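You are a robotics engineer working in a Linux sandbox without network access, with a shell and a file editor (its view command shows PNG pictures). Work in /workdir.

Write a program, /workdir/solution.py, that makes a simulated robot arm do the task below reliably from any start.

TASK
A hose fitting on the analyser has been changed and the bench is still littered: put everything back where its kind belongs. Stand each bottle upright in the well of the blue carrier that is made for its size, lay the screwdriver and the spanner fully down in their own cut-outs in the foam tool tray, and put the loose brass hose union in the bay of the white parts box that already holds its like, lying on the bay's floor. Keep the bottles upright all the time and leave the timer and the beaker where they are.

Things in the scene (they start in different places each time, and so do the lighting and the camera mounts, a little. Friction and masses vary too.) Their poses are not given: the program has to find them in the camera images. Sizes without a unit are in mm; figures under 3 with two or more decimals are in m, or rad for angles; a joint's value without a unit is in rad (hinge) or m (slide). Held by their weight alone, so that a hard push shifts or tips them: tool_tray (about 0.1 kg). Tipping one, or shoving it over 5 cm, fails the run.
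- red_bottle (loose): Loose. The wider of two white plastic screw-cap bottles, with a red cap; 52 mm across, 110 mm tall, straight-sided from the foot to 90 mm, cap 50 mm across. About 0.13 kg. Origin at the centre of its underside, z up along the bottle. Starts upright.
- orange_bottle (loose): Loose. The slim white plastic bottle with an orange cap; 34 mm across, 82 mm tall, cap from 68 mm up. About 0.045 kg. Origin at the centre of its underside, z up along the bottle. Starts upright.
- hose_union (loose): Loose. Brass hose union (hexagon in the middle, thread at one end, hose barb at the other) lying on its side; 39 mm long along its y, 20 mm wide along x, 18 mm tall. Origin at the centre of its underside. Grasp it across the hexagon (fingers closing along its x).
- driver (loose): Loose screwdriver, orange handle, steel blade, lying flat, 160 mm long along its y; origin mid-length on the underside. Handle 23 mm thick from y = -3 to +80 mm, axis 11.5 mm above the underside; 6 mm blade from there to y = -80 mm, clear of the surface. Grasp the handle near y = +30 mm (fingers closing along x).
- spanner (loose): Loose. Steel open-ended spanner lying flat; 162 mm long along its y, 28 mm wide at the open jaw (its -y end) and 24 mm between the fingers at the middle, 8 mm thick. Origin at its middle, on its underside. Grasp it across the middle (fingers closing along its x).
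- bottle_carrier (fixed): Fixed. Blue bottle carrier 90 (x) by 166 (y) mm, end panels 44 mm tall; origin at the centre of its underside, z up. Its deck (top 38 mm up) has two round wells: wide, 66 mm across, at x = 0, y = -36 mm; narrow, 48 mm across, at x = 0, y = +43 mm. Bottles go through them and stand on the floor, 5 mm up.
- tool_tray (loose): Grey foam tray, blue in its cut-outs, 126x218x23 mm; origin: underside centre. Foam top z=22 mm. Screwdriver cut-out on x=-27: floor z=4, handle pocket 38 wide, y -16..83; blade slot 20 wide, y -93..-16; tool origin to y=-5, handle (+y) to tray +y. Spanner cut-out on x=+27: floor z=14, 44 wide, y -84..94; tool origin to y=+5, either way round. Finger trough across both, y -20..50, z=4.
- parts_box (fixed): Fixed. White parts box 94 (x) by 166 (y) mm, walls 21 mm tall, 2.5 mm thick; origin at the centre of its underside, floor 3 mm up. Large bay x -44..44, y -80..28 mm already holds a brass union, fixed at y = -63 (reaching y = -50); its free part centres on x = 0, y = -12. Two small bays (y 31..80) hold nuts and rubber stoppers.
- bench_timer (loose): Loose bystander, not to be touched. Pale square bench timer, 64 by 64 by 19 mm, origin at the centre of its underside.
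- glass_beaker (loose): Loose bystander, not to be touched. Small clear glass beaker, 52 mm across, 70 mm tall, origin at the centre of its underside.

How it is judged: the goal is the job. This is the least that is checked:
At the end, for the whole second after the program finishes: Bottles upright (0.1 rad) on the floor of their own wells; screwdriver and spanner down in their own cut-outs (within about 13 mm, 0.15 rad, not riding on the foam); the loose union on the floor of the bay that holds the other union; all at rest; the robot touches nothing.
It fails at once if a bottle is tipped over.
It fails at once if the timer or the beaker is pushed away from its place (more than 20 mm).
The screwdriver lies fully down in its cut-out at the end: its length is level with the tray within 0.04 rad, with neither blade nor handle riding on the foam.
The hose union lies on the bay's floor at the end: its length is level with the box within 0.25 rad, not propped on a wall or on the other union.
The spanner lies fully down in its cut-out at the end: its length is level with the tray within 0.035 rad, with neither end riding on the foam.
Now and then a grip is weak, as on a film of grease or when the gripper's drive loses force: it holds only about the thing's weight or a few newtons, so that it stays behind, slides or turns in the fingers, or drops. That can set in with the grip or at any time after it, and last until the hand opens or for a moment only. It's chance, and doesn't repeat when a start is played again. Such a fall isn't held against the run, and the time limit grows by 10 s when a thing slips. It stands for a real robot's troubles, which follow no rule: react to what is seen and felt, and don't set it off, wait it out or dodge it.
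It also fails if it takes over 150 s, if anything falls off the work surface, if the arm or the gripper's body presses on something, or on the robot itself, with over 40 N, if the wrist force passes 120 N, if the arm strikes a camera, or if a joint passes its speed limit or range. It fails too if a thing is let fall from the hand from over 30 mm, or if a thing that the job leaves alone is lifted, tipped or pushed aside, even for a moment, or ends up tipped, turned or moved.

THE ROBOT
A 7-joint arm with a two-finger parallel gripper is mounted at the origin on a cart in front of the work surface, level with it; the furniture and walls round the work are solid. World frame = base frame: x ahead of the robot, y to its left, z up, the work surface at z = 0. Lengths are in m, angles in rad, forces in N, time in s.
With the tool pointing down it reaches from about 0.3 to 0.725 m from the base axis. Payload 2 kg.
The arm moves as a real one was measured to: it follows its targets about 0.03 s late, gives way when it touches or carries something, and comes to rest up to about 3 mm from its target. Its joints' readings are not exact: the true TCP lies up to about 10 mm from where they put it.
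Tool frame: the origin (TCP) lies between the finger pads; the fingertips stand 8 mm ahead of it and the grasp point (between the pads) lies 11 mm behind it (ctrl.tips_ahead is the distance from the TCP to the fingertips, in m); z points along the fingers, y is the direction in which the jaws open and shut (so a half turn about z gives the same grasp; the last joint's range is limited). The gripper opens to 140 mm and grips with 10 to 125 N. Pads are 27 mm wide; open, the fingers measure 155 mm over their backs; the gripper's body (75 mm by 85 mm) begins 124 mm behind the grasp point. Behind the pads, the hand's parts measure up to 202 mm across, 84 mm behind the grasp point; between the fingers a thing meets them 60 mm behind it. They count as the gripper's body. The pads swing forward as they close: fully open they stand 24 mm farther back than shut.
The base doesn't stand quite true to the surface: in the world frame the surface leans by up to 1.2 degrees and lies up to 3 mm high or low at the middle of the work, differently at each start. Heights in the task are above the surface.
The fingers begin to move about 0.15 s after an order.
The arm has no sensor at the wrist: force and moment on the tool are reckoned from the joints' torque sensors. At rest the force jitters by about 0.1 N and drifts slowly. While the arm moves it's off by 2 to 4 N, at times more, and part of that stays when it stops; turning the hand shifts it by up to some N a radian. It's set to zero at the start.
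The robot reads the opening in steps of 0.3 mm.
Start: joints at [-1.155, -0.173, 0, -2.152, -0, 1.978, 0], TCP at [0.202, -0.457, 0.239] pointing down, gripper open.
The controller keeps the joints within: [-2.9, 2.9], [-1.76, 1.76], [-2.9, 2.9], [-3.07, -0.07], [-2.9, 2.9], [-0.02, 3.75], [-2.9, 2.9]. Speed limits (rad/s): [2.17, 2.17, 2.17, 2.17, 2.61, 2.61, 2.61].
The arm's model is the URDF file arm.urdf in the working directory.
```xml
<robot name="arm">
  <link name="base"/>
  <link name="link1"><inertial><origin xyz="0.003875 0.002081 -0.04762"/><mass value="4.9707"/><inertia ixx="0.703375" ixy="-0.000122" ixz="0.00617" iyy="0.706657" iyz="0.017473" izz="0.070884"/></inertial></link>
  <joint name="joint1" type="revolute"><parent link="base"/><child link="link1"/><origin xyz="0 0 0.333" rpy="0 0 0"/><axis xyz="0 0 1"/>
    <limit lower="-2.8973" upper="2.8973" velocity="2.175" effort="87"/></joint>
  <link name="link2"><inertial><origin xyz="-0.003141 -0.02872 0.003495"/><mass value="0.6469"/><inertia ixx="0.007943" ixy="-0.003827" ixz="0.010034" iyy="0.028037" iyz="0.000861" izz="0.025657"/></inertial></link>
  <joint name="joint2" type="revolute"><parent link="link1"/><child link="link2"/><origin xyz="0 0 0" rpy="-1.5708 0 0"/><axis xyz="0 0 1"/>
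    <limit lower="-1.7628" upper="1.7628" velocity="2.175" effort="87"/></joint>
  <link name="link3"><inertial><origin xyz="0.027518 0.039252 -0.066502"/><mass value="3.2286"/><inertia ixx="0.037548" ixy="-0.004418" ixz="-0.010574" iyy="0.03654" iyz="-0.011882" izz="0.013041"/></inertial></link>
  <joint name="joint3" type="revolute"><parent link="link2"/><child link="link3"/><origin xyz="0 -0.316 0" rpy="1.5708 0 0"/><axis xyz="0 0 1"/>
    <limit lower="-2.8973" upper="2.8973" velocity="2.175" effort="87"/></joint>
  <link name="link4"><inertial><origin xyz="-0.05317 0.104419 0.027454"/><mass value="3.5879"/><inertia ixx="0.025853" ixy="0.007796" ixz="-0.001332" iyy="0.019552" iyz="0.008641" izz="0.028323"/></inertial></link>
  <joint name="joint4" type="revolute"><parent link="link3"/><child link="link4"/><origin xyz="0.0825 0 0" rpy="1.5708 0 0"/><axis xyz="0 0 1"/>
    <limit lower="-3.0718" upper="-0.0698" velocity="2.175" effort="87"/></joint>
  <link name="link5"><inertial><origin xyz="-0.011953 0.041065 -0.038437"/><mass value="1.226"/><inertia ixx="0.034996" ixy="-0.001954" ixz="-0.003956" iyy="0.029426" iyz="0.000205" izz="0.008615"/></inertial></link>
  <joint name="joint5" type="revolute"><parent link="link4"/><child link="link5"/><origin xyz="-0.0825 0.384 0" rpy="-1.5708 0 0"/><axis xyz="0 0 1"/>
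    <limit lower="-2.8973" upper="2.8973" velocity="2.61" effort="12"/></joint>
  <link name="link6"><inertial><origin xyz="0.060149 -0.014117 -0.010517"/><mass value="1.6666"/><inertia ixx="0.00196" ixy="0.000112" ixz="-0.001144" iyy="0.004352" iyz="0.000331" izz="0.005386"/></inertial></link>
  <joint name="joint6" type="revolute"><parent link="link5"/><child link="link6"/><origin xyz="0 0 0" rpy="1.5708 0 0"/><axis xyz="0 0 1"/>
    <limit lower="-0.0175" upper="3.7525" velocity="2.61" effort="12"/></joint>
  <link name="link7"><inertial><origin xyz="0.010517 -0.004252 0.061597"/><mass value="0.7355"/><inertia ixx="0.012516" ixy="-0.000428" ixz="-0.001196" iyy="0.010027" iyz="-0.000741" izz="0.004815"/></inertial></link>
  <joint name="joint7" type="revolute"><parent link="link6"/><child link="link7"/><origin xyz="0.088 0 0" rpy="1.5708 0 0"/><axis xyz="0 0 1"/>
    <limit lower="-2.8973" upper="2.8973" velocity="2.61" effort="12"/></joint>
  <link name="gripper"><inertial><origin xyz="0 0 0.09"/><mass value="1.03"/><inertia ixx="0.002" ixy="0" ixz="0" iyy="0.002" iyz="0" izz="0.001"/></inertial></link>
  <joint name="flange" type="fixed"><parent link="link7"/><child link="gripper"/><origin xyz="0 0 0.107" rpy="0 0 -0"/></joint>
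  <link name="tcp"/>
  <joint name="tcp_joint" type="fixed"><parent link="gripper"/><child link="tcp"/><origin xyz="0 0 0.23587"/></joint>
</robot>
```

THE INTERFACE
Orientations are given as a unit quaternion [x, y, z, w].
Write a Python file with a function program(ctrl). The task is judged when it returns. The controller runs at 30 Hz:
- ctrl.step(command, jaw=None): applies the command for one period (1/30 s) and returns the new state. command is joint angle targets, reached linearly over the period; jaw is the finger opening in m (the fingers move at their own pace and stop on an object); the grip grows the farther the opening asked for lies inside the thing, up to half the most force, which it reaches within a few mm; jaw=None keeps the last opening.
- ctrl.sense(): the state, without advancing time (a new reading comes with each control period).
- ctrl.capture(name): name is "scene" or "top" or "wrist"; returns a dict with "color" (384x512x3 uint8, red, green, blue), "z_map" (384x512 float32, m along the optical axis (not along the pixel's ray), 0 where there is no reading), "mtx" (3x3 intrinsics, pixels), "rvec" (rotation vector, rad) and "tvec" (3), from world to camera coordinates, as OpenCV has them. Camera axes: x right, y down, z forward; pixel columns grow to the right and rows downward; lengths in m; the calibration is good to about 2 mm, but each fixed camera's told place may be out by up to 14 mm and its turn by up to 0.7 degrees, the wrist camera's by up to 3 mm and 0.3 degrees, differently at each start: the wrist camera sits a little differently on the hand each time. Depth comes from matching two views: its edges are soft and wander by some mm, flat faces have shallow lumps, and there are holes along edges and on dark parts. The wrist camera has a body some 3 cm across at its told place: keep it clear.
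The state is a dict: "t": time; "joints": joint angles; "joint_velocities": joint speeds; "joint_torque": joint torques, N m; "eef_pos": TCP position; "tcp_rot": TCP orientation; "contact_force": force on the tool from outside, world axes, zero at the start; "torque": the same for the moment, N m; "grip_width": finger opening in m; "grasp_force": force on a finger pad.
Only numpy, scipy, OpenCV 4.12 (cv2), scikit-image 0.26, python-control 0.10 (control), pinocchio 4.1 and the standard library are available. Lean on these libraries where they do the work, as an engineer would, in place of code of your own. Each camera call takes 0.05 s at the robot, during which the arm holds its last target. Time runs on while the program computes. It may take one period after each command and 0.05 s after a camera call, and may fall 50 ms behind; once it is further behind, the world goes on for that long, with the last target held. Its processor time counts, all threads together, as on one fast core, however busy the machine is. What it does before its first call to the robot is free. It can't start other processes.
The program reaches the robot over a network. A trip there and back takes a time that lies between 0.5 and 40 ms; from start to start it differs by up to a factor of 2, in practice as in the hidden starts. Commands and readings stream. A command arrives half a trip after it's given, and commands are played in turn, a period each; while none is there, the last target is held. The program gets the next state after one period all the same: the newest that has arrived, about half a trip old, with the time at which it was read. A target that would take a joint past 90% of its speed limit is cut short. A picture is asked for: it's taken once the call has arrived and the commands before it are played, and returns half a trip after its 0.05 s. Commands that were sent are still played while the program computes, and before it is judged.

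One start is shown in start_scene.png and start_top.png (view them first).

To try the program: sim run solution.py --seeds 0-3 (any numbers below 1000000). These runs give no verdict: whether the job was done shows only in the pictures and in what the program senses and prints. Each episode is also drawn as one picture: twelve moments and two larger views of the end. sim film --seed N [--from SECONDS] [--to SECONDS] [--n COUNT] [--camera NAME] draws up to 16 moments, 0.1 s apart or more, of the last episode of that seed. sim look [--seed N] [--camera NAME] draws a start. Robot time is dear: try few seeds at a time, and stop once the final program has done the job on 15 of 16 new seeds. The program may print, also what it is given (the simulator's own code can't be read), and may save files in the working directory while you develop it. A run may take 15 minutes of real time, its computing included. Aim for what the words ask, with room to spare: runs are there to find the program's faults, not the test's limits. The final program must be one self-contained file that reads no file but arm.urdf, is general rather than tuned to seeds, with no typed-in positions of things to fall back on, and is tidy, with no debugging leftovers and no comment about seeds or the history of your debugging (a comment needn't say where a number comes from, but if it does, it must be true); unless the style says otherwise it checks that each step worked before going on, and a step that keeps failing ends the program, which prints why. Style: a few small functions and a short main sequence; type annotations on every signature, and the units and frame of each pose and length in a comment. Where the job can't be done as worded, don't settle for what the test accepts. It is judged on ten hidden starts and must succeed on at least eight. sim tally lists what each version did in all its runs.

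```bash
cd /workdir; ls -la; sim --help; nproc
```

View /workdir/start_scene.png

View /workdir/start_top.png

```text
total 600
drwxr-xr-x  3 agent agent   4096 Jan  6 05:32 .
drwxr-xr-x 23 root  root    4096 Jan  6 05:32 ..
-rw-r--r--  1 agent agent   3564 Jan  1  1970 arm.urdf
drwxr-xr-x  2 agent agent   4096 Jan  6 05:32 pics
-rw-r--r--  1 agent agent 269988 Jan  1  1970 start_scene.png
-rw-r--r--  1 agent agent 324539 Jan  1  1970 start_top.png
usage: sim [-h] {run,look,film,tally} ...

positional arguments:
  {run,look,film,tally}

options:
  -h, --help            show this help message and exit
4
```

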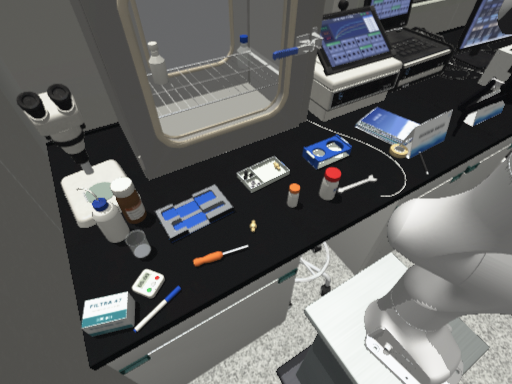

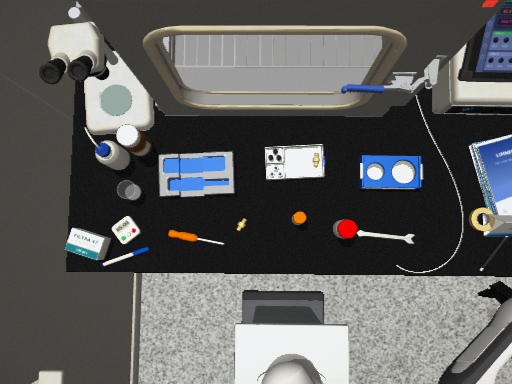

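```bash
cd /workdir; for c in run look film tally; do sim $c --help; done; sim tally; for s in 1 2 3 4 5 6; do sim look --seed $s --camera top; done; ls pics; python3 -c "import cv2,pinocchio;print(1)"
```

```text
usage: sim run [-h] [--seeds SEEDS] [--film] program

positional arguments:
  program

options:
  -h, --help     show this help message and exit
  --seeds SEEDS
  --film
usage: sim look [-h] [--seed SEED] [--camera CAMERA]

options:
  -h, --help       show this help message and exit
  --seed SEED
  --camera CAMERA
usage: sim film [-h] [--seed SEED] [--from START] [--to STOP] [--n N]
                [--camera CAMERA]

options:
  -h, --help       show this help message and exit
  --seed SEED
  --from START
  --to STOP
  --n N
  --camera CAMERA
usage: sim tally [-h] [program]

positional arguments:
  program

options:
  -h, --help  show this help message and exit
no runs yet
picture: /workdir/pics/look_1.png
picture: /workdir/pics/look_2.png
picture: /workdir/pics/look_3.png
picture: /workdir/pics/look_4.png
picture: /workdir/pics/look_5.png
picture: /workdir/pics/look_6.png
look_1.png
look_2.png
look_3.png
look_4.png
look_5.png
look_6.png
1
```

```bash
cd /workdir; for s in 7 8 9 10 11 12; do sim look --seed $s --camera top >/dev/null; done; python3 -c "
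import cv2,numpy as np
ims=[cv2.imread(f'pics/look_{i}.png') for i in range(1,13)]
print(ims[0].shape)
ims=[cv2.resize(i,(512,384))[60:320] for i in ims]
cv2.imwrite('m.png',np.vstack([np.hstack(ims[i*3:i*3+3]) for i in range(4)]))"
```

View /workdir/m.png

```text
(384, 512, 3)
```

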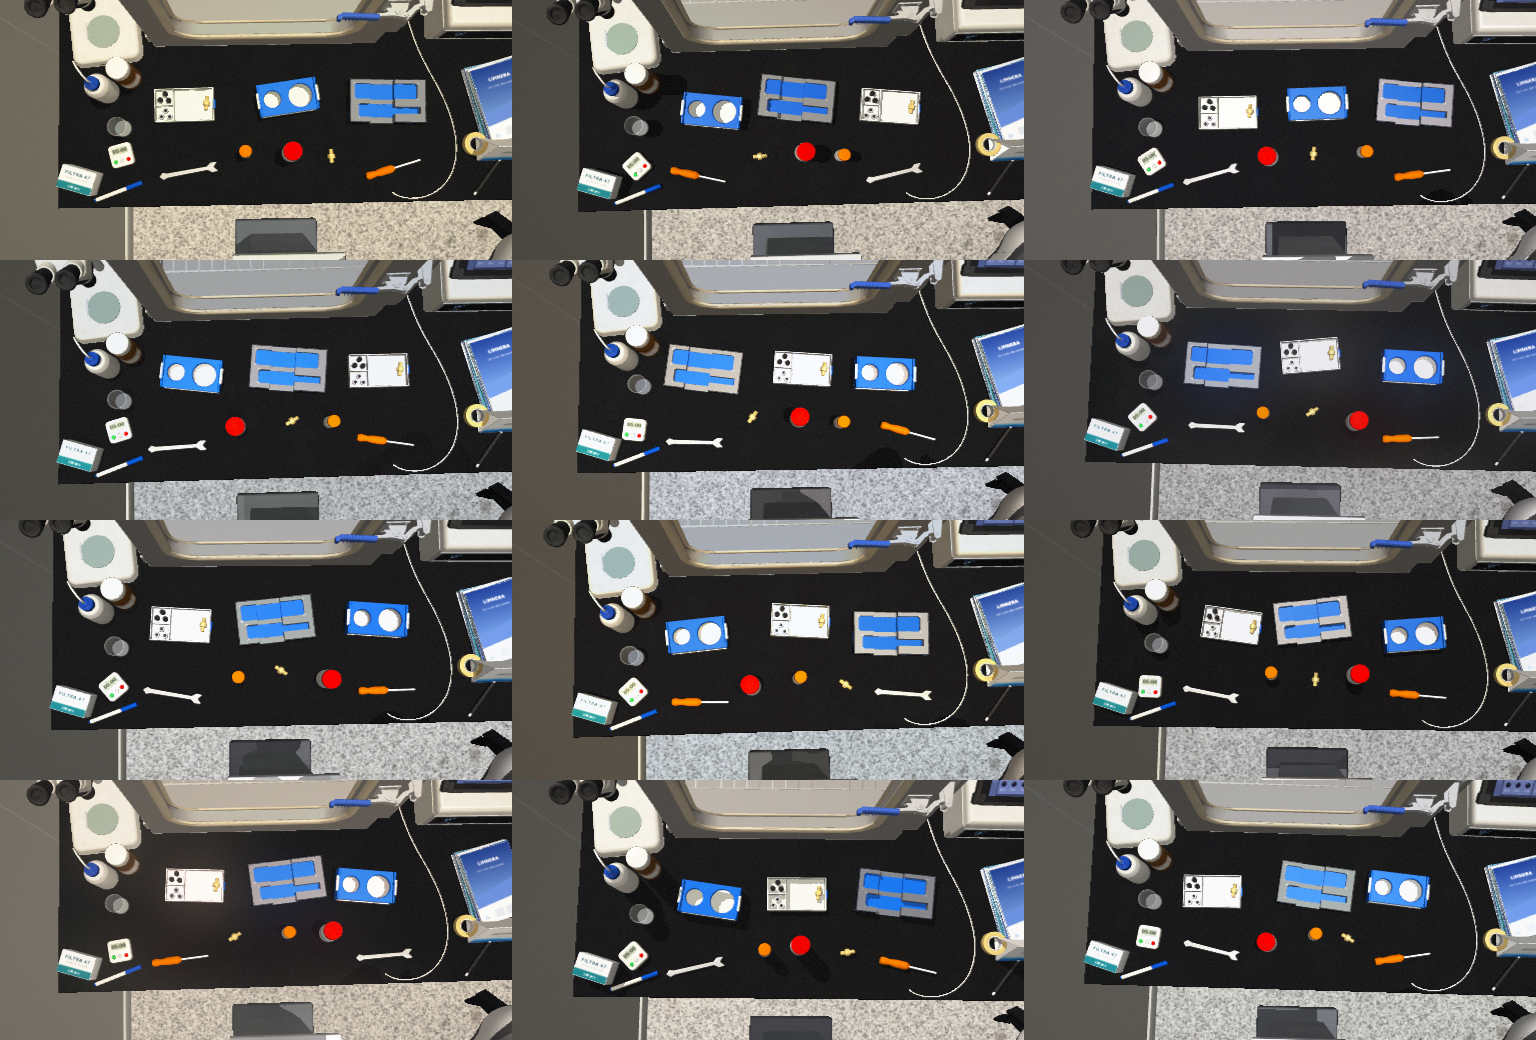

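```bash
cd /workdir; mkdir -p dev data; cat > dev/cap.py <<'E'
import pickle, numpy as np
def program(ctrl):
    s=ctrl.sense(); print(s, ctrl.tips_ahead, [a for a in dir(ctrl) if a[0]!='_'])
    d={n:ctrl.capture(n) for n in ('top','scene','wrist')}
    d['s']=s
    pickle.dump(d,open('data/cap0.pkl','wb'))
E
sim run dev/cap.py --seeds 0; ls data; python3 -c "
import pickle,cv2,numpy as np
from scipy.spatial.transform import Rotation as R
np.set_printoptions(precision=4,suppress=True)
d=pickle.load(open('data/cap0.pkl','rb'))
o=[]
for n in ('top','scene','wrist'):
  c=d[n];Rm=cv2.Rodrigues(np.array(c['rvec']))[0];p=-Rm.T@np.ravel(c['tvec']);print(n,c.keys(),c['mtx'],p,Rm.T)
  z=c['z_map'];m=np.median(z[z>0]);zz=cv2.applyColorMap(np.clip((z-m)*600+128,0,255).astype('u1'),cv2.COLORMAP_JET);zz[z==0]=0
  o.append(np.vstack([c['color'][...,::-1],zz]))
Rt=R.from_quat(d['s']['tcp_rot']).as_matrix();print(Rt,Rt.T@(p-d['s']['eef_pos']),Rt.T@Rm.T)
cv2.imwrite('m.png',np.hstack(o))"
```

View /workdir/m.png

```text
seed 0: ran (1.46 s)
  peaks (forces smoothed over 0.04 s; joint_speed as a share of its limit): {'wrist_N': 0.04, 'joint_speed': 0.0}
  printed:
    {'t': 0.0, 'joints': array([-1.15500150e+00, -1.73685213e-01,  8.60835449e-06, -2.15385448e+00,
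           -9.71453129e-05,  1.97895942e+00,  6.43673526e-06]), 'joint_velocities': array([-0.00117116, -0.00032646, -0.00106318,  0.00057845,  0.00089646,
            0.00206193, -0.00018378]), 'joint_torque': array([ -0.15733022, -25.76608046,  -0.27154   ,  24.72660699,
             0.64679919,   2.75363514,   0.1439618 ]), 'eef_pos': array([ 0.20167209, -0.45680609,  0.23836849]), 'tcp_rot': array([ 8.37840629e-01, -5.45914565e-01, -5.31561439e-04, -2.92275504e-04]), 'contact_force': array([0., 0., 0.]), 'torque': array([-0.0016986 , -0.00109872, -0.00255496]), 'grasp_force': 0.0, 'grip_width': 0.140012} 0.008 ['MotionError', 'capture', 'sense', 'step', 'tips_ahead']
1 run
cap0.pkl
top dict_keys(['color', 'z_map', 'mtx', 'rvec', 'tvec']) [[472.6002   0.     256.6586]
 [  0.     472.6002 198.5262]
 [  0.       0.       1.    ]] [0.3939 0.0951 1.3521] [[-0.003  -0.9964  0.0851]
 [-0.9999  0.0039  0.0097]
 [-0.01   -0.0851 -0.9963]]
scene dict_keys(['color', 'z_map', 'mtx', 'rvec', 'tvec']) [[287.9771   0.     258.2911]
 [  0.     287.9771 197.1408]
 [  0.       0.       1.    ]] [-0.0208  0.4024  0.7331] [[-0.588  -0.6067  0.535 ]
 [-0.8083  0.465  -0.3612]
 [-0.0296 -0.6448 -0.7638]]
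wrist dict_keys(['color', 'z_map', 'mtx', 'rvec', 'tvec']) [[369.0302   0.     258.8246]
 [  0.     369.0302 199.3852]
 [  0.       0.       1.    ]] [ 0.1739 -0.3878  0.4542] [[ 0.9146  0.3941  0.0903]
 [ 0.4043 -0.8913 -0.2054]
 [-0.0005  0.2243 -0.9745]]
[[ 0.404  -0.9148 -0.0006]
 [-0.9148 -0.404   0.0011]
 [-0.0012  0.0001 -1.    ]] [-0.0746 -0.0024 -0.2157] [[-0.0004  0.9742  0.2255]
 [-1.     -0.0005  0.0003]
 [ 0.0004 -0.2255  0.9742]]
```

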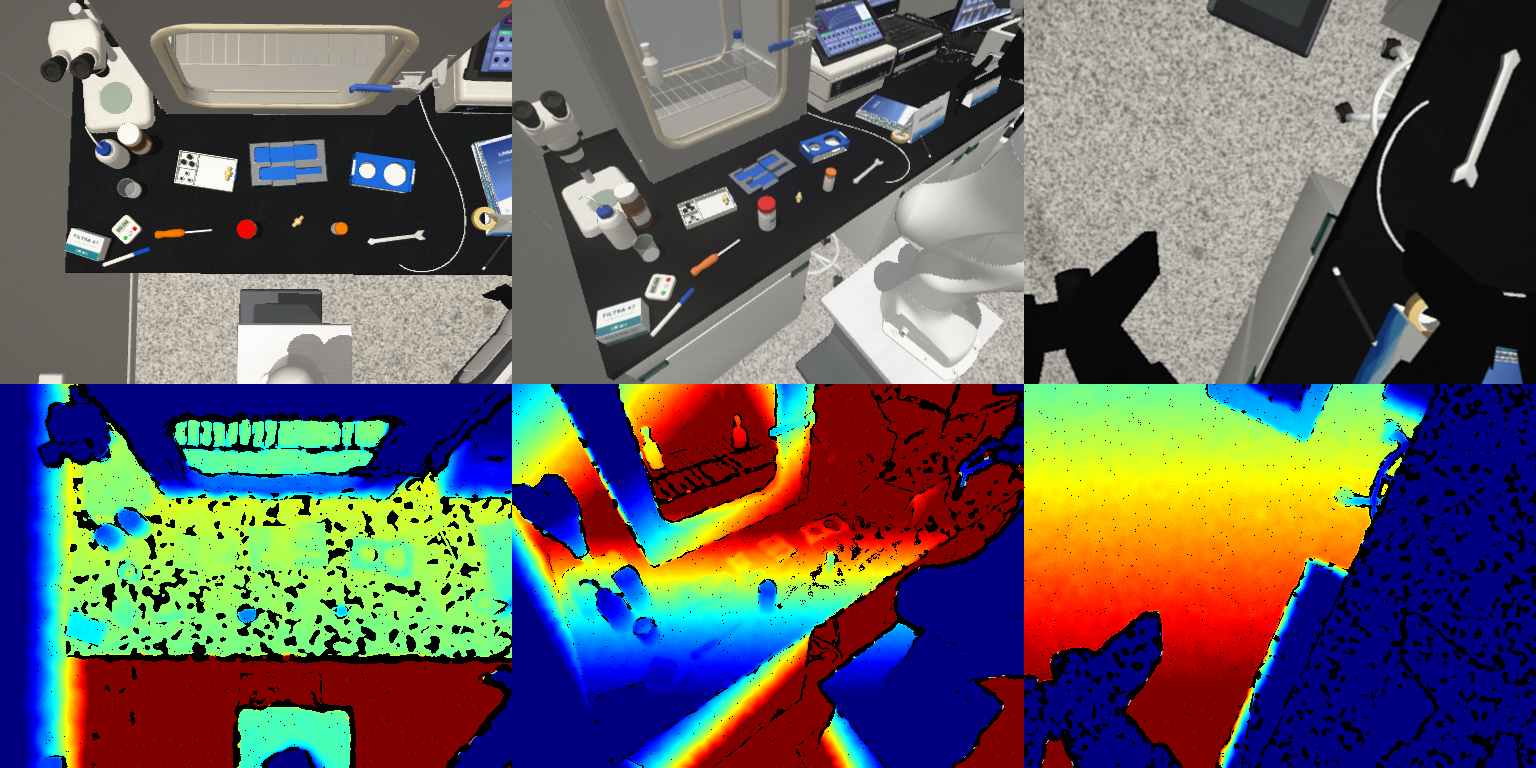

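```bash
cd /workdir; cat > dev/u.py <<'E'
import pickle,cv2,numpy as np
from scipy.spatial.transform import Rotation as R
np.set_printoptions(precision=4,suppress=True,linewidth=160)
def cloud(c):
    Rm=cv2.Rodrigues(np.array(c['rvec']))[0];p=-Rm.T@np.ravel(c['tvec']);K=c['mtx']
    v,u=np.mgrid[:384,:512];z=c['z_map']
    P=np.stack([(u-K[0,2])/K[0,0]*z,(v-K[1,2])/K[1,1]*z,z],-1)@Rm+p
    P[z==0]=np.nan
    return P
E
python3 -c "
import sys;sys.path.insert(0,'dev')
from u import *
d=pickle.load(open('data/cap0.pkl','rb'))
out=[]
for mode in (0,1):
  im=np.zeros((450,900,3),'u1')
  P=np.vstack([cloud(d[n]).reshape(-1,3) for n in ('top','scene')]);C=np.vstack([d[n]['color'].reshape(-1,3)[:,::-1] for n in ('top','scene')])
  ok=np.isfinite(P[:,0])&(P[:,2]>-.05);P=P[ok];C=C[ok];o=np.argsort(P[:,2]);P=P[o];C=C[o]
  if mode: C=cv2.applyColorMap(np.clip(P[:,2]*400,0,255).astype('u1')[:,None],cv2.COLORMAP_JET)[:,0]
  r=((1.0-P[:,0])*500).astype(int);c=((.9-P[:,1])*500).astype(int);ok=(r>=0)&(r<449)&(c>=0)&(c<899)
  for a in(0,1):
   for b in (0,1): im[r[ok]+a,c[ok]+b]=C[ok]
  for x in np.arange(.2,1,.1): cv2.line(im,(0,int((1-x)*500)),(900,int((1-x)*500)),(0,120,0));cv2.putText(im,'%.1f'%x,(0,int((1-x)*500)),0,.4,(255,255,255))
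  for y in np.arange(-.8,.9,.1): cv2.line(im,(int((.9-y)*500),0),(int((.9-y)*500),450),(0,120,0));cv2.putText(im,'%.1f'%y,(int((.9-y)*500),440),0,.4,(255,255,255))
  out.append(im)
cv2.imwrite('m.png',cv2.resize(np.vstack(out),None,fx=1.4,fy=1.4))"
```

View /workdir/m.png

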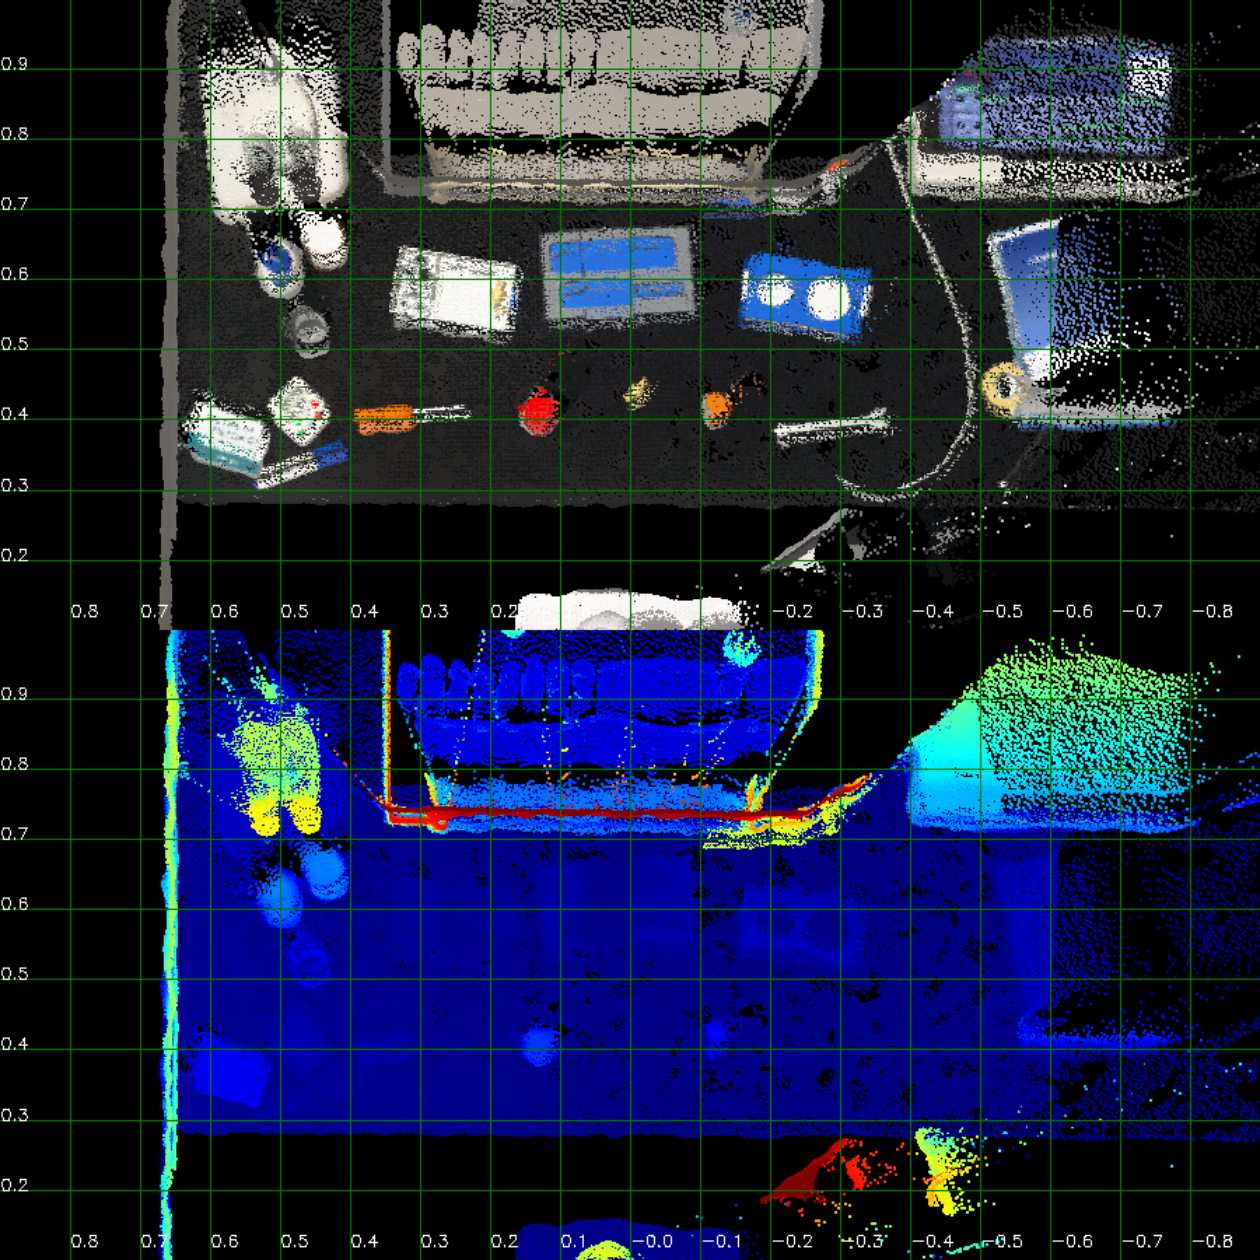

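```bash
cd /workdir; cat > dev/survey.py <<'E'
import pickle, numpy as np, pinocchio as pin, time, os
from scipy.spatial.transform import Rotation
M=pin.buildModelFromUrdf('arm.urdf');D=M.createData();F=M.getFrameId('tcp')
def down(yaw): return Rotation.from_euler('xz',[np.pi,yaw]).as_matrix()
def ik(q,p,yaw):
    q=q.copy()
    for _ in range(20):
        J=pin.computeFrameJacobian(M,D,q,F,pin.LOCAL_WORLD_ALIGNED); T=pin.updateFramePlacement(M,D,F)
        e=np.r_[p-T.translation,pin.log3(down(yaw)@T.rotation.T)]
        if np.abs(e).max()<1e-5:break
        i=[0,1,3,4,5,6];q[i]+=np.linalg.solve(J[:,i],e)
    return q
def program(ctrl):
    s=ctrl.sense();q=s['joints'].copy();cur=np.r_[s['eef_pos'],-1.155]
    log=[];out={'top':ctrl.capture('top'),'w':[],'log':log}
    def mv(g,T,jaw=None):
        nonlocal q,cur
        g=np.array(g);n=int(T*30)
        for i in range(1,n+1):
            u=i/n;p=cur+(g-cur)*(10*u**3-15*u**4+6*u**5);q=ik(q,p[:3],p[3]);log.append((p,ctrl.step(q,jaw)))
        cur=g
        for i in range(8): log.append((g,ctrl.step(q,jaw)))
    def cap(): out['w'].append((ctrl.capture('wrist'),ctrl.sense()))
    Y=-np.pi/2
    for x,y in [(.4,-.32),(.55,-.28),(.55,-.02),(.55,.2),(.41,.25),(.42,.07),(.42,-.1)]:
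        mv([x,y,.16,Y],1.6,.08);cap()
    mv([.42,-.1,.16,0],1.5);cap()
    for j in (.05,0.024,0):
        mv([.42,-.1,.16,0],.7,j);cap()
    mv([.35,-.03,.16,Y],1.5,.024)
    mv([.35,-.03,.035,Y],1.2);cap()
    f0=ctrl.sense()['contact_force'][2]
    for i in range(90):
        cur[2]-=.0005;q=ik(q,cur[:3],cur[3]);s=ctrl.step(q);log.append((cur.copy(),s))
        print(np.round(cur[2],4),np.round(s['eef_pos'],4),np.round(s['contact_force'],1))
        if s['contact_force'][2]-f0>12:break
    cap()
    mv([.35,-.03,.1,Y],1.)
    pickle.dump(out,open('data/survey.pkl','wb'))
E
sim run dev/survey.py --seeds 0;  python3 -c "
import sys;sys.path.insert(0,'dev')
from u import *
d=pickle.load(open('data/survey.pkl','rb'))
o=[];o2=[]
for c,s in d['w']:
  Rm=cv2.Rodrigues(np.array(c['rvec']))[0];p=-Rm.T@np.ravel(c['tvec'])
  Rt=R.from_quat(s['tcp_rot']).as_matrix();P=cloud(c)
  ok=np.abs(P[...,2])<.012;Q=P[ok];co=np.linalg.lstsq(np.c_[Q[:,:2]-[.5,0],np.ones(len(Q))],Q[:,2],rcond=None)[0]
  print(s['eef_pos'],s['grip_width'],Rt.T@(p-s['eef_pos']),R.from_matrix(Rt.T@Rm.T).as_rotvec(),co,s['contact_force'])
  o.append(c['color'][...,::-1]);zz=cv2.applyColorMap(np.clip(np.nan_to_num(P[...,2])*4000+40,0,255).astype('u1'),cv2.COLORMAP_JET);zz[c['z_map']==0]=0;o2.append(zz)
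cv2.imwrite('m.png',np.vstack([np.hstack(o[i*3:i*3+3]) for i in range(4)]))
cv2.imwrite('m2.png',np.vstack([np.hstack(o2[i*3:i*3+3]) for i in range(3)]))"
```

View /workdir/m.png

View /workdir/m2.png

```text
seed 0: ran (26.03 s)
  peaks (forces smoothed over 0.04 s; joint_speed as a share of its limit): {'wrist_N': 16.24, 'joint_speed': 0.83}
  printed:
    0.0345 [ 0.3495 -0.0302  0.0344] [ 2.1  0.3 -0. ]
    0.034 [ 0.3495 -0.0302  0.0344] [2.2 0.3 0.2]
    0.0335 [ 0.3495 -0.0302  0.0343] [2.2 0.9 0.2]
    0.033 [ 0.3494 -0.0302  0.0342] [2.5 0.6 0.5]
    0.0325 [ 0.3494 -0.0302  0.0338] [2.7 0.6 0.8]
    0.032 [ 0.3493 -0.0302  0.0333] [2.6 0.1 0.8]
    0.0315 [ 0.3492 -0.0302  0.0327] [ 2.2 -0.6  1.2]
    0.031 [ 0.3491 -0.0302  0.032 ] [ 2.  -0.8  0.8]
    0.0305 [ 0.3491 -0.0302  0.0313] [ 1.8 -0.4 -0.2]
    0.03 [ 0.3491 -0.0302  0.0306] [ 1.4 -0.3 -0. ]
    0.0295 [ 0.3492 -0.0302  0.0301] [ 2.  -0.4 -0.5]
    0.029 [ 0.3493 -0.0302  0.0296] [ 1.5 -0.1  0.3]
    0.0285 [ 0.3493 -0.0302  0.0291] [ 2.1 -0.4  0.1]
    0.028 [ 0.3494 -0.0302  0.0287] [ 2.1 -0.5 -0.3]
    0.0275 [ 0.3494 -0.0302  0.0283] [ 2.1 -0.5 -0.4]
    0.027 [ 0.3493 -0.0302  0.0279] [ 2.4 -1.  -0.6]
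    0.0265 [ 0.3493 -0.0302  0.0274] [ 2.2 -0.2 -0.6]
    0.026 [ 0.3493 -0.0302  0.0269] [ 1.5 -0.3 -0.8]
    0.0255 [ 0.3493 -0.0302  0.0264] [ 1.7 -0.1 -0.7]
    0.025 [ 0.3492 -0.0302  0.0258] [ 2.4 -0.2 -0.4]
    0.0245 [ 0.3492 -0.0302  0.0253] [ 2.4 -0.2 -0.2]
    0.024 [ 0.3493 -0.0302  0.0248] [ 2.6  0.3 -0.2]
    0.0235 [ 0.3493 -0.0302  0.0243] [ 2.6  0.2 -0.4]
    0.023 [ 0.3493 -0.0302  0.0238] [2.8 0.  0.1]
    0.0225 [ 0.3493 -0.0302  0.0233] [ 2.3 -0.4 -0.2]
    0.022 [ 0.3493 -0.0302  0.0228] [ 2.8  0.3 -0.3]
    0.0215 [ 0.3493 -0.0302  0.0223] [ 2.7 -0.8 -0.8]
    0.021 [ 0.3493 -0.0303  0.0218] [ 2.5 -1.  -0.4]
    0.0205 [ 0.3493 -0.0303  0.0213] [ 2.4 -0.9 -0.7]
    0.02 [ 0.3493 -0.0303  0.0208] [ 2.5 -1.3 -1. ]
    0.0195 [ 0.3493 -0.0303  0.0203] [ 2.5 -1.2 -1.3]
    0.019 [ 0.3493 -0.0303  0.0198] [ 3.1 -1.3 -1.7]
    0.0185 [ 0.3493 -0.0303  0.0193] [ 3.2 -0.7 -1.5]
    0.018 [ 0.3493 -0.0303  0.0188] [ 3.2 -0.8 -1. ]
    0.0175 [ 0.3493 -0.0303  0.0183] [ 2.9  0.4 -0.5]
    0.017 [ 0.3493 -0.0303  0.0178] [ 2.5  0.1 -0.2]
    0.0165 [ 0.3493 -0.0303  0.0173] [ 2.7  0.6 -0.2]
    0.016 [ 0.3493 -0.0303  0.0168] [ 2.4 -0.3 -0.1]
    0.0155 [ 0.3493 -0.0303  0.0163] [ 2.7 -0.5 -0. ]
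    0.015 [ 0.3493 -0.0303  0.0158] [ 2.5 -1.2  0.3]
    0.0145 [ 0.3493 -0.0303  0.0153] [ 2.4 -1.7  0.5]
    0.014 [ 0.3493 -0.0303  0.0148] [ 2.  -2.1  0.4]
    0.0135 [ 0.3493 -0.0303  0.0143] [ 2.8 -2.3  0.2]
    0.013 [ 0.3493 -0.0303  0.0138] [ 2.3 -2.   0.1]
    0.0125 [ 0.3493 -0.0303  0.0133] [ 2.7 -1.5 -1. ]
    0.012 [ 0.3493 -0.0303  0.0128] [-0.  -0.7  5.1]
    0.0115 [ 0.3496 -0.0303  0.0128] [-3.5  0.   9.3]
    0.011 [ 0.3495 -0.0303  0.0128] [-2.5 -0.3  9.6]
    0.0105 [ 0.3495 -0.0303  0.0128] [-2.6 -0.4  9.6]
    0.01 [ 0.3495 -0.0303  0.0128] [-2.3 -0.2  9.5]
    0.0095 [ 0.3495 -0.0303  0.0128] [-2.4 -0.2 10.5]
    0.009 [ 0.3495 -0.0303  0.0127] [-3.1 -0.2 12.2]
    0.0085 [ 0.3495 -0.0303  0.0127] [-3.7 -0.  14.5]
seed 0 drawn, picture: /workdir/pics/film_2_0.png
1 run
[ 0.3992 -0.3195  0.1593] 0.080088 [-0.0746 -0.0024 -0.2157] [-0.1788  0.1783 -1.5639] [ 0.0139 -0.0022  0.005 ] [ 2.9773 -0.2957 -1.4959]
[ 0.55   -0.2798  0.1591] 0.080088 [-0.0746 -0.0024 -0.2157] [-0.1788  0.1783 -1.5638] [ 0.0106 -0.0012  0.0047] [ 0.5982 -0.1394 -0.8924]
[ 0.5502 -0.0203  0.159 ] 0.080088 [-0.0746 -0.0024 -0.2157] [-0.1788  0.1783 -1.5638] [0.0136 0.0059 0.0071] [ 2.5617 -1.1037 -1.0799]
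[0.55   0.1997 0.1593] 0.080088 [-0.0746 -0.0024 -0.2157] [-0.1788  0.1783 -1.5638] [0.0122 0.0127 0.0069] [ 3.7018 -1.4242 -1.5971]
[0.4103 0.2496 0.1593] 0.080088 [-0.0746 -0.0024 -0.2157] [-0.1788  0.1783 -1.5638] [0.0144 0.0158 0.0072] [ 2.5161 -1.2139 -0.0144]
[0.4201 0.0702 0.1592] 0.080088 [-0.0746 -0.0024 -0.2157] [-0.1788  0.1783 -1.5638] [0.0189 0.0099 0.0085] [ 0.8835 -0.8789 -1.9655]
[ 0.419  -0.0994  0.1595] 0.080088 [-0.0746 -0.0024 -0.2157] [-0.1788  0.1783 -1.5638] [0.0164 0.0038 0.0076] [ 2.1737 -0.9927 -0.5422]
[ 0.4189 -0.1002  0.1595] 0.080088 [-0.0746 -0.0024 -0.2157] [-0.1788  0.1783 -1.5638] [0.0184 0.     0.0075] [-8.0234 -2.8725 -0.5831]
[ 0.4189 -0.1002  0.1595] 0.049984 [-0.0746 -0.0024 -0.2157] [-0.1788  0.1783 -1.5638] [0.0184 0.     0.0075] [-8.174  -2.8953 -0.5881]
[ 0.4189 -0.1002  0.1595] 0.02414 [-0.0746 -0.0024 -0.2157] [-0.1788  0.1783 -1.5639] [0.0185 0.     0.0076] [-8.0146 -2.8988 -0.7732]
[ 0.4189 -0.1002  0.1595] 0.0 [-0.0746 -0.0024 -0.2157] [-0.1788  0.1783 -1.5639] [0.0186 0.0001 0.0076] [-8.1733 -2.8954 -0.9431]
[ 0.3495 -0.0302  0.0344] 0.02414 [-0.0746 -0.0024 -0.2157] [-0.1788  0.1783 -1.5638] [0.0196 0.0102 0.0084] [2.0405 0.3893 0.2219]
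[ 0.3495 -0.0303  0.0127] 0.023856000000000002 [-0.0746 -0.0024 -0.2157] [-0.1789  0.1783 -1.5639] [0.0138 0.0073 0.0078] [-3.8815 -0.0231 14.9179]
```

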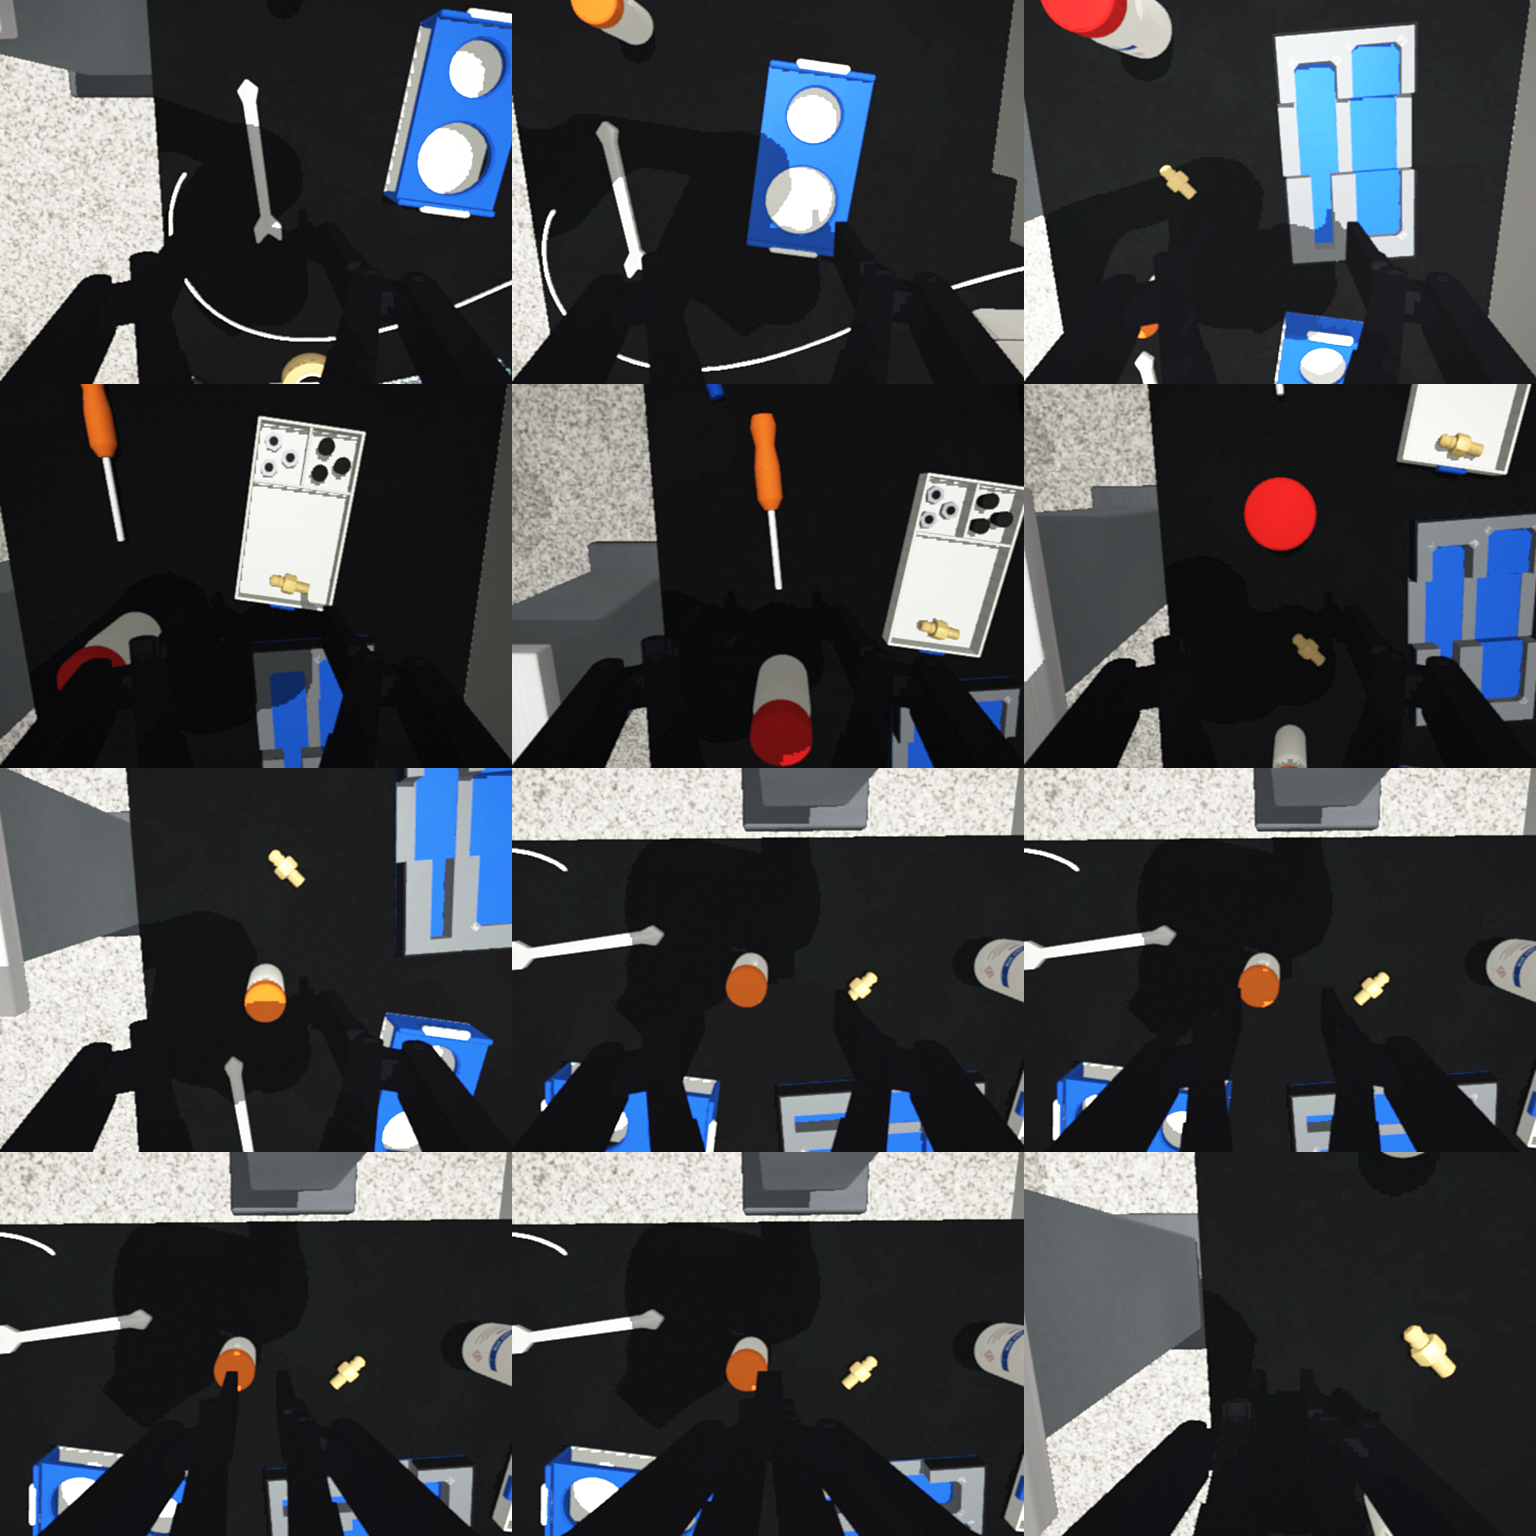

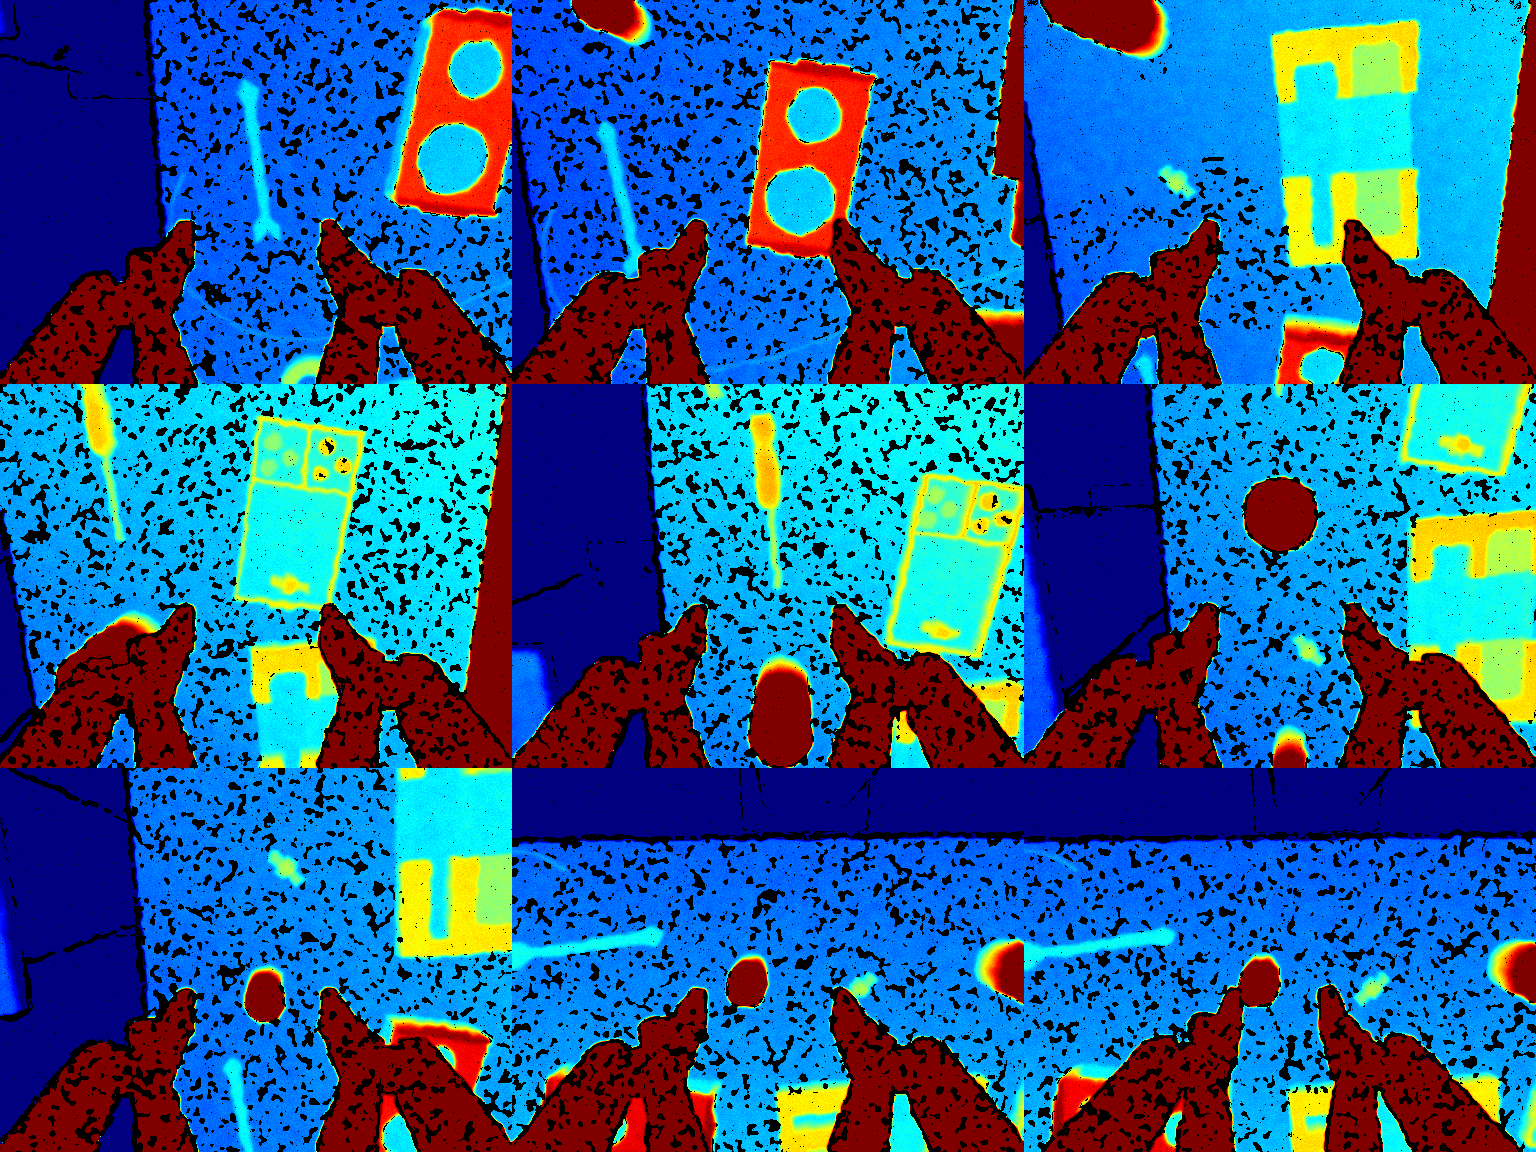

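```bash
cd /workdir; python3 -c "
import sys;sys.path.insert(0,'dev')
from u import *
d=pickle.load(open('data/survey.pkl','rb'))
for c,s in d['w']:
  Rt=R.from_quat(s['tcp_rot']).as_matrix();P=cloud(c).reshape(-1,3);P=P[np.isfinite(P[:,0])];T=(P-s['eef_pos'])@Rt
  o=[]
  for z0,z1 in ((-.025,.0),(-.06,-.025),(-.1,-.06),(-.1,0)):
    k=(T[:,2]>z0)&(T[:,2]<z1)&(np.abs(T[:,0])<.03)&(np.abs(T[:,1])<.11);y=T[k,1]
    q=[5,25,50,75,95]
    o.append(np.mean(np.percentile(y[y>0],q)+np.percentile(y[y<0],q))*500)
  W=P[(P[:,0]>.68)&(P[:,2]>.03)]
  print(round(s['grip_width'],3),np.array(o),np.percentile(np.abs(y),99.8),np.percentile(W[:,0],[1,50]) if len(W) else '')
def ortho(i,cx,cy):
  c,s=d['w'][i];P=cloud(c);ok=np.isfinite(P[...,0]);Q=P[ok];C=c['color'][ok][:,::-1]
  b=(np.abs(Q[:,2])<.015)&(C.max(1)<50);co=np.linalg.lstsq(np.c_[Q[b,:2],np.ones(b.sum())],Q[b,2],rcond=None)[0];h=Q[:,2]-np.c_[Q[:,:2],np.ones(len(Q))]@co
  r=((Q[:,1]-cy)*-4000+400).astype(int);cc=((Q[:,0]-cx)*4000+120).astype(int);k=(r>=0)&(r<795)&(cc>=0)&(cc<235)&(h<.1)
  a=np.zeros((800,240,3),'u1');bb=a.copy();H=cv2.applyColorMap(np.clip(h*10000,0,255).astype('u1')[:,None],cv2.COLORMAP_JET)[:,0]
  for u in range(5):
   for v in range(5): a[r[k]+u,cc[k]+v]=C[k];bb[r[k]+u,cc[k]+v]=H[k]
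  return np.hstack([a,bb])
cv2.imwrite('m.png',np.hstack([ortho(0,.395,-.28),ortho(4,.41,.31),ortho(6,.44,0)]))
P=np.vstack([cloud(d['top']).reshape(-1,3)]);P=P[np.isfinite(P[:,0])]
for z in np.arange(.05,.7,.05):
  k=(P[:,2]>z)&(P[:,2]<z+.05)&(np.abs(P[:,1])<.35)&(P[:,0]>.6)
  if k.any():print(round(z,2),np.percentile(P[k,0],1))
"
```

View /workdir/m.png

```text
0.08 [-2.4075 -1.4037 -1.6393 -1.8121] 0.09218200519549004 
0.08 [-2.1804 -1.6606 -1.4591 -1.4803] 0.09364565930404219 [0.7324 0.7408]
0.08 [-0.4873 -0.8265 -1.3097 -1.2446] 0.09160274595095022 [0.7134 0.7405]
0.08 [-1.5841 -0.9653 -1.6    -1.7384] 0.08961095262111528 [0.7321 0.7396]
0.08 [-1.7428 -0.5204 -1.6348 -1.4854] 0.09352654895523442 [0.6815 0.6815]
0.08 [-1.8794 -2.3248 -1.672  -1.8653] 0.09411944385167934 [0.68   0.6811]
0.08 [-1.9467 -2.4341 -1.4942 -1.5795] 0.09448347309750962 [0.6811 0.6839]
0.08 [-1.1168  0.0633 -1.3025 -1.0799] 0.09199532979556563 
0.05 [-1.8276 -1.3102 -1.9852 -1.8993] 0.08411813997349481 
0.024 [-1.4279 -0.6918 -1.4265 -1.3369] 0.07477923067230248 
0.0 [ 3.3251  3.2629 -1.2652 -0.293 ] 0.06505920657852816 
0.024 [-4.1629 -2.5448 -1.9865 -2.0772] 0.07213745309205234 
0.024 [-26.7195  -1.3116  -1.2731  -8.3133] 0.10916348381729707 
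0.05 0.7382449638112631
0.1 0.7302015174668464
0.15 0.7310682595109084
0.2 0.7292024554434692
0.25 0.7251845039205946
0.3 0.7151527548261671
0.35 0.7103841441941653
0.4 0.7289500979937685
0.45 0.7306526838627507
0.5 0.7304181591634039
0.55 0.7311632527504833
0.6 0.73431261836923
0.65 0.7368811150358421
```

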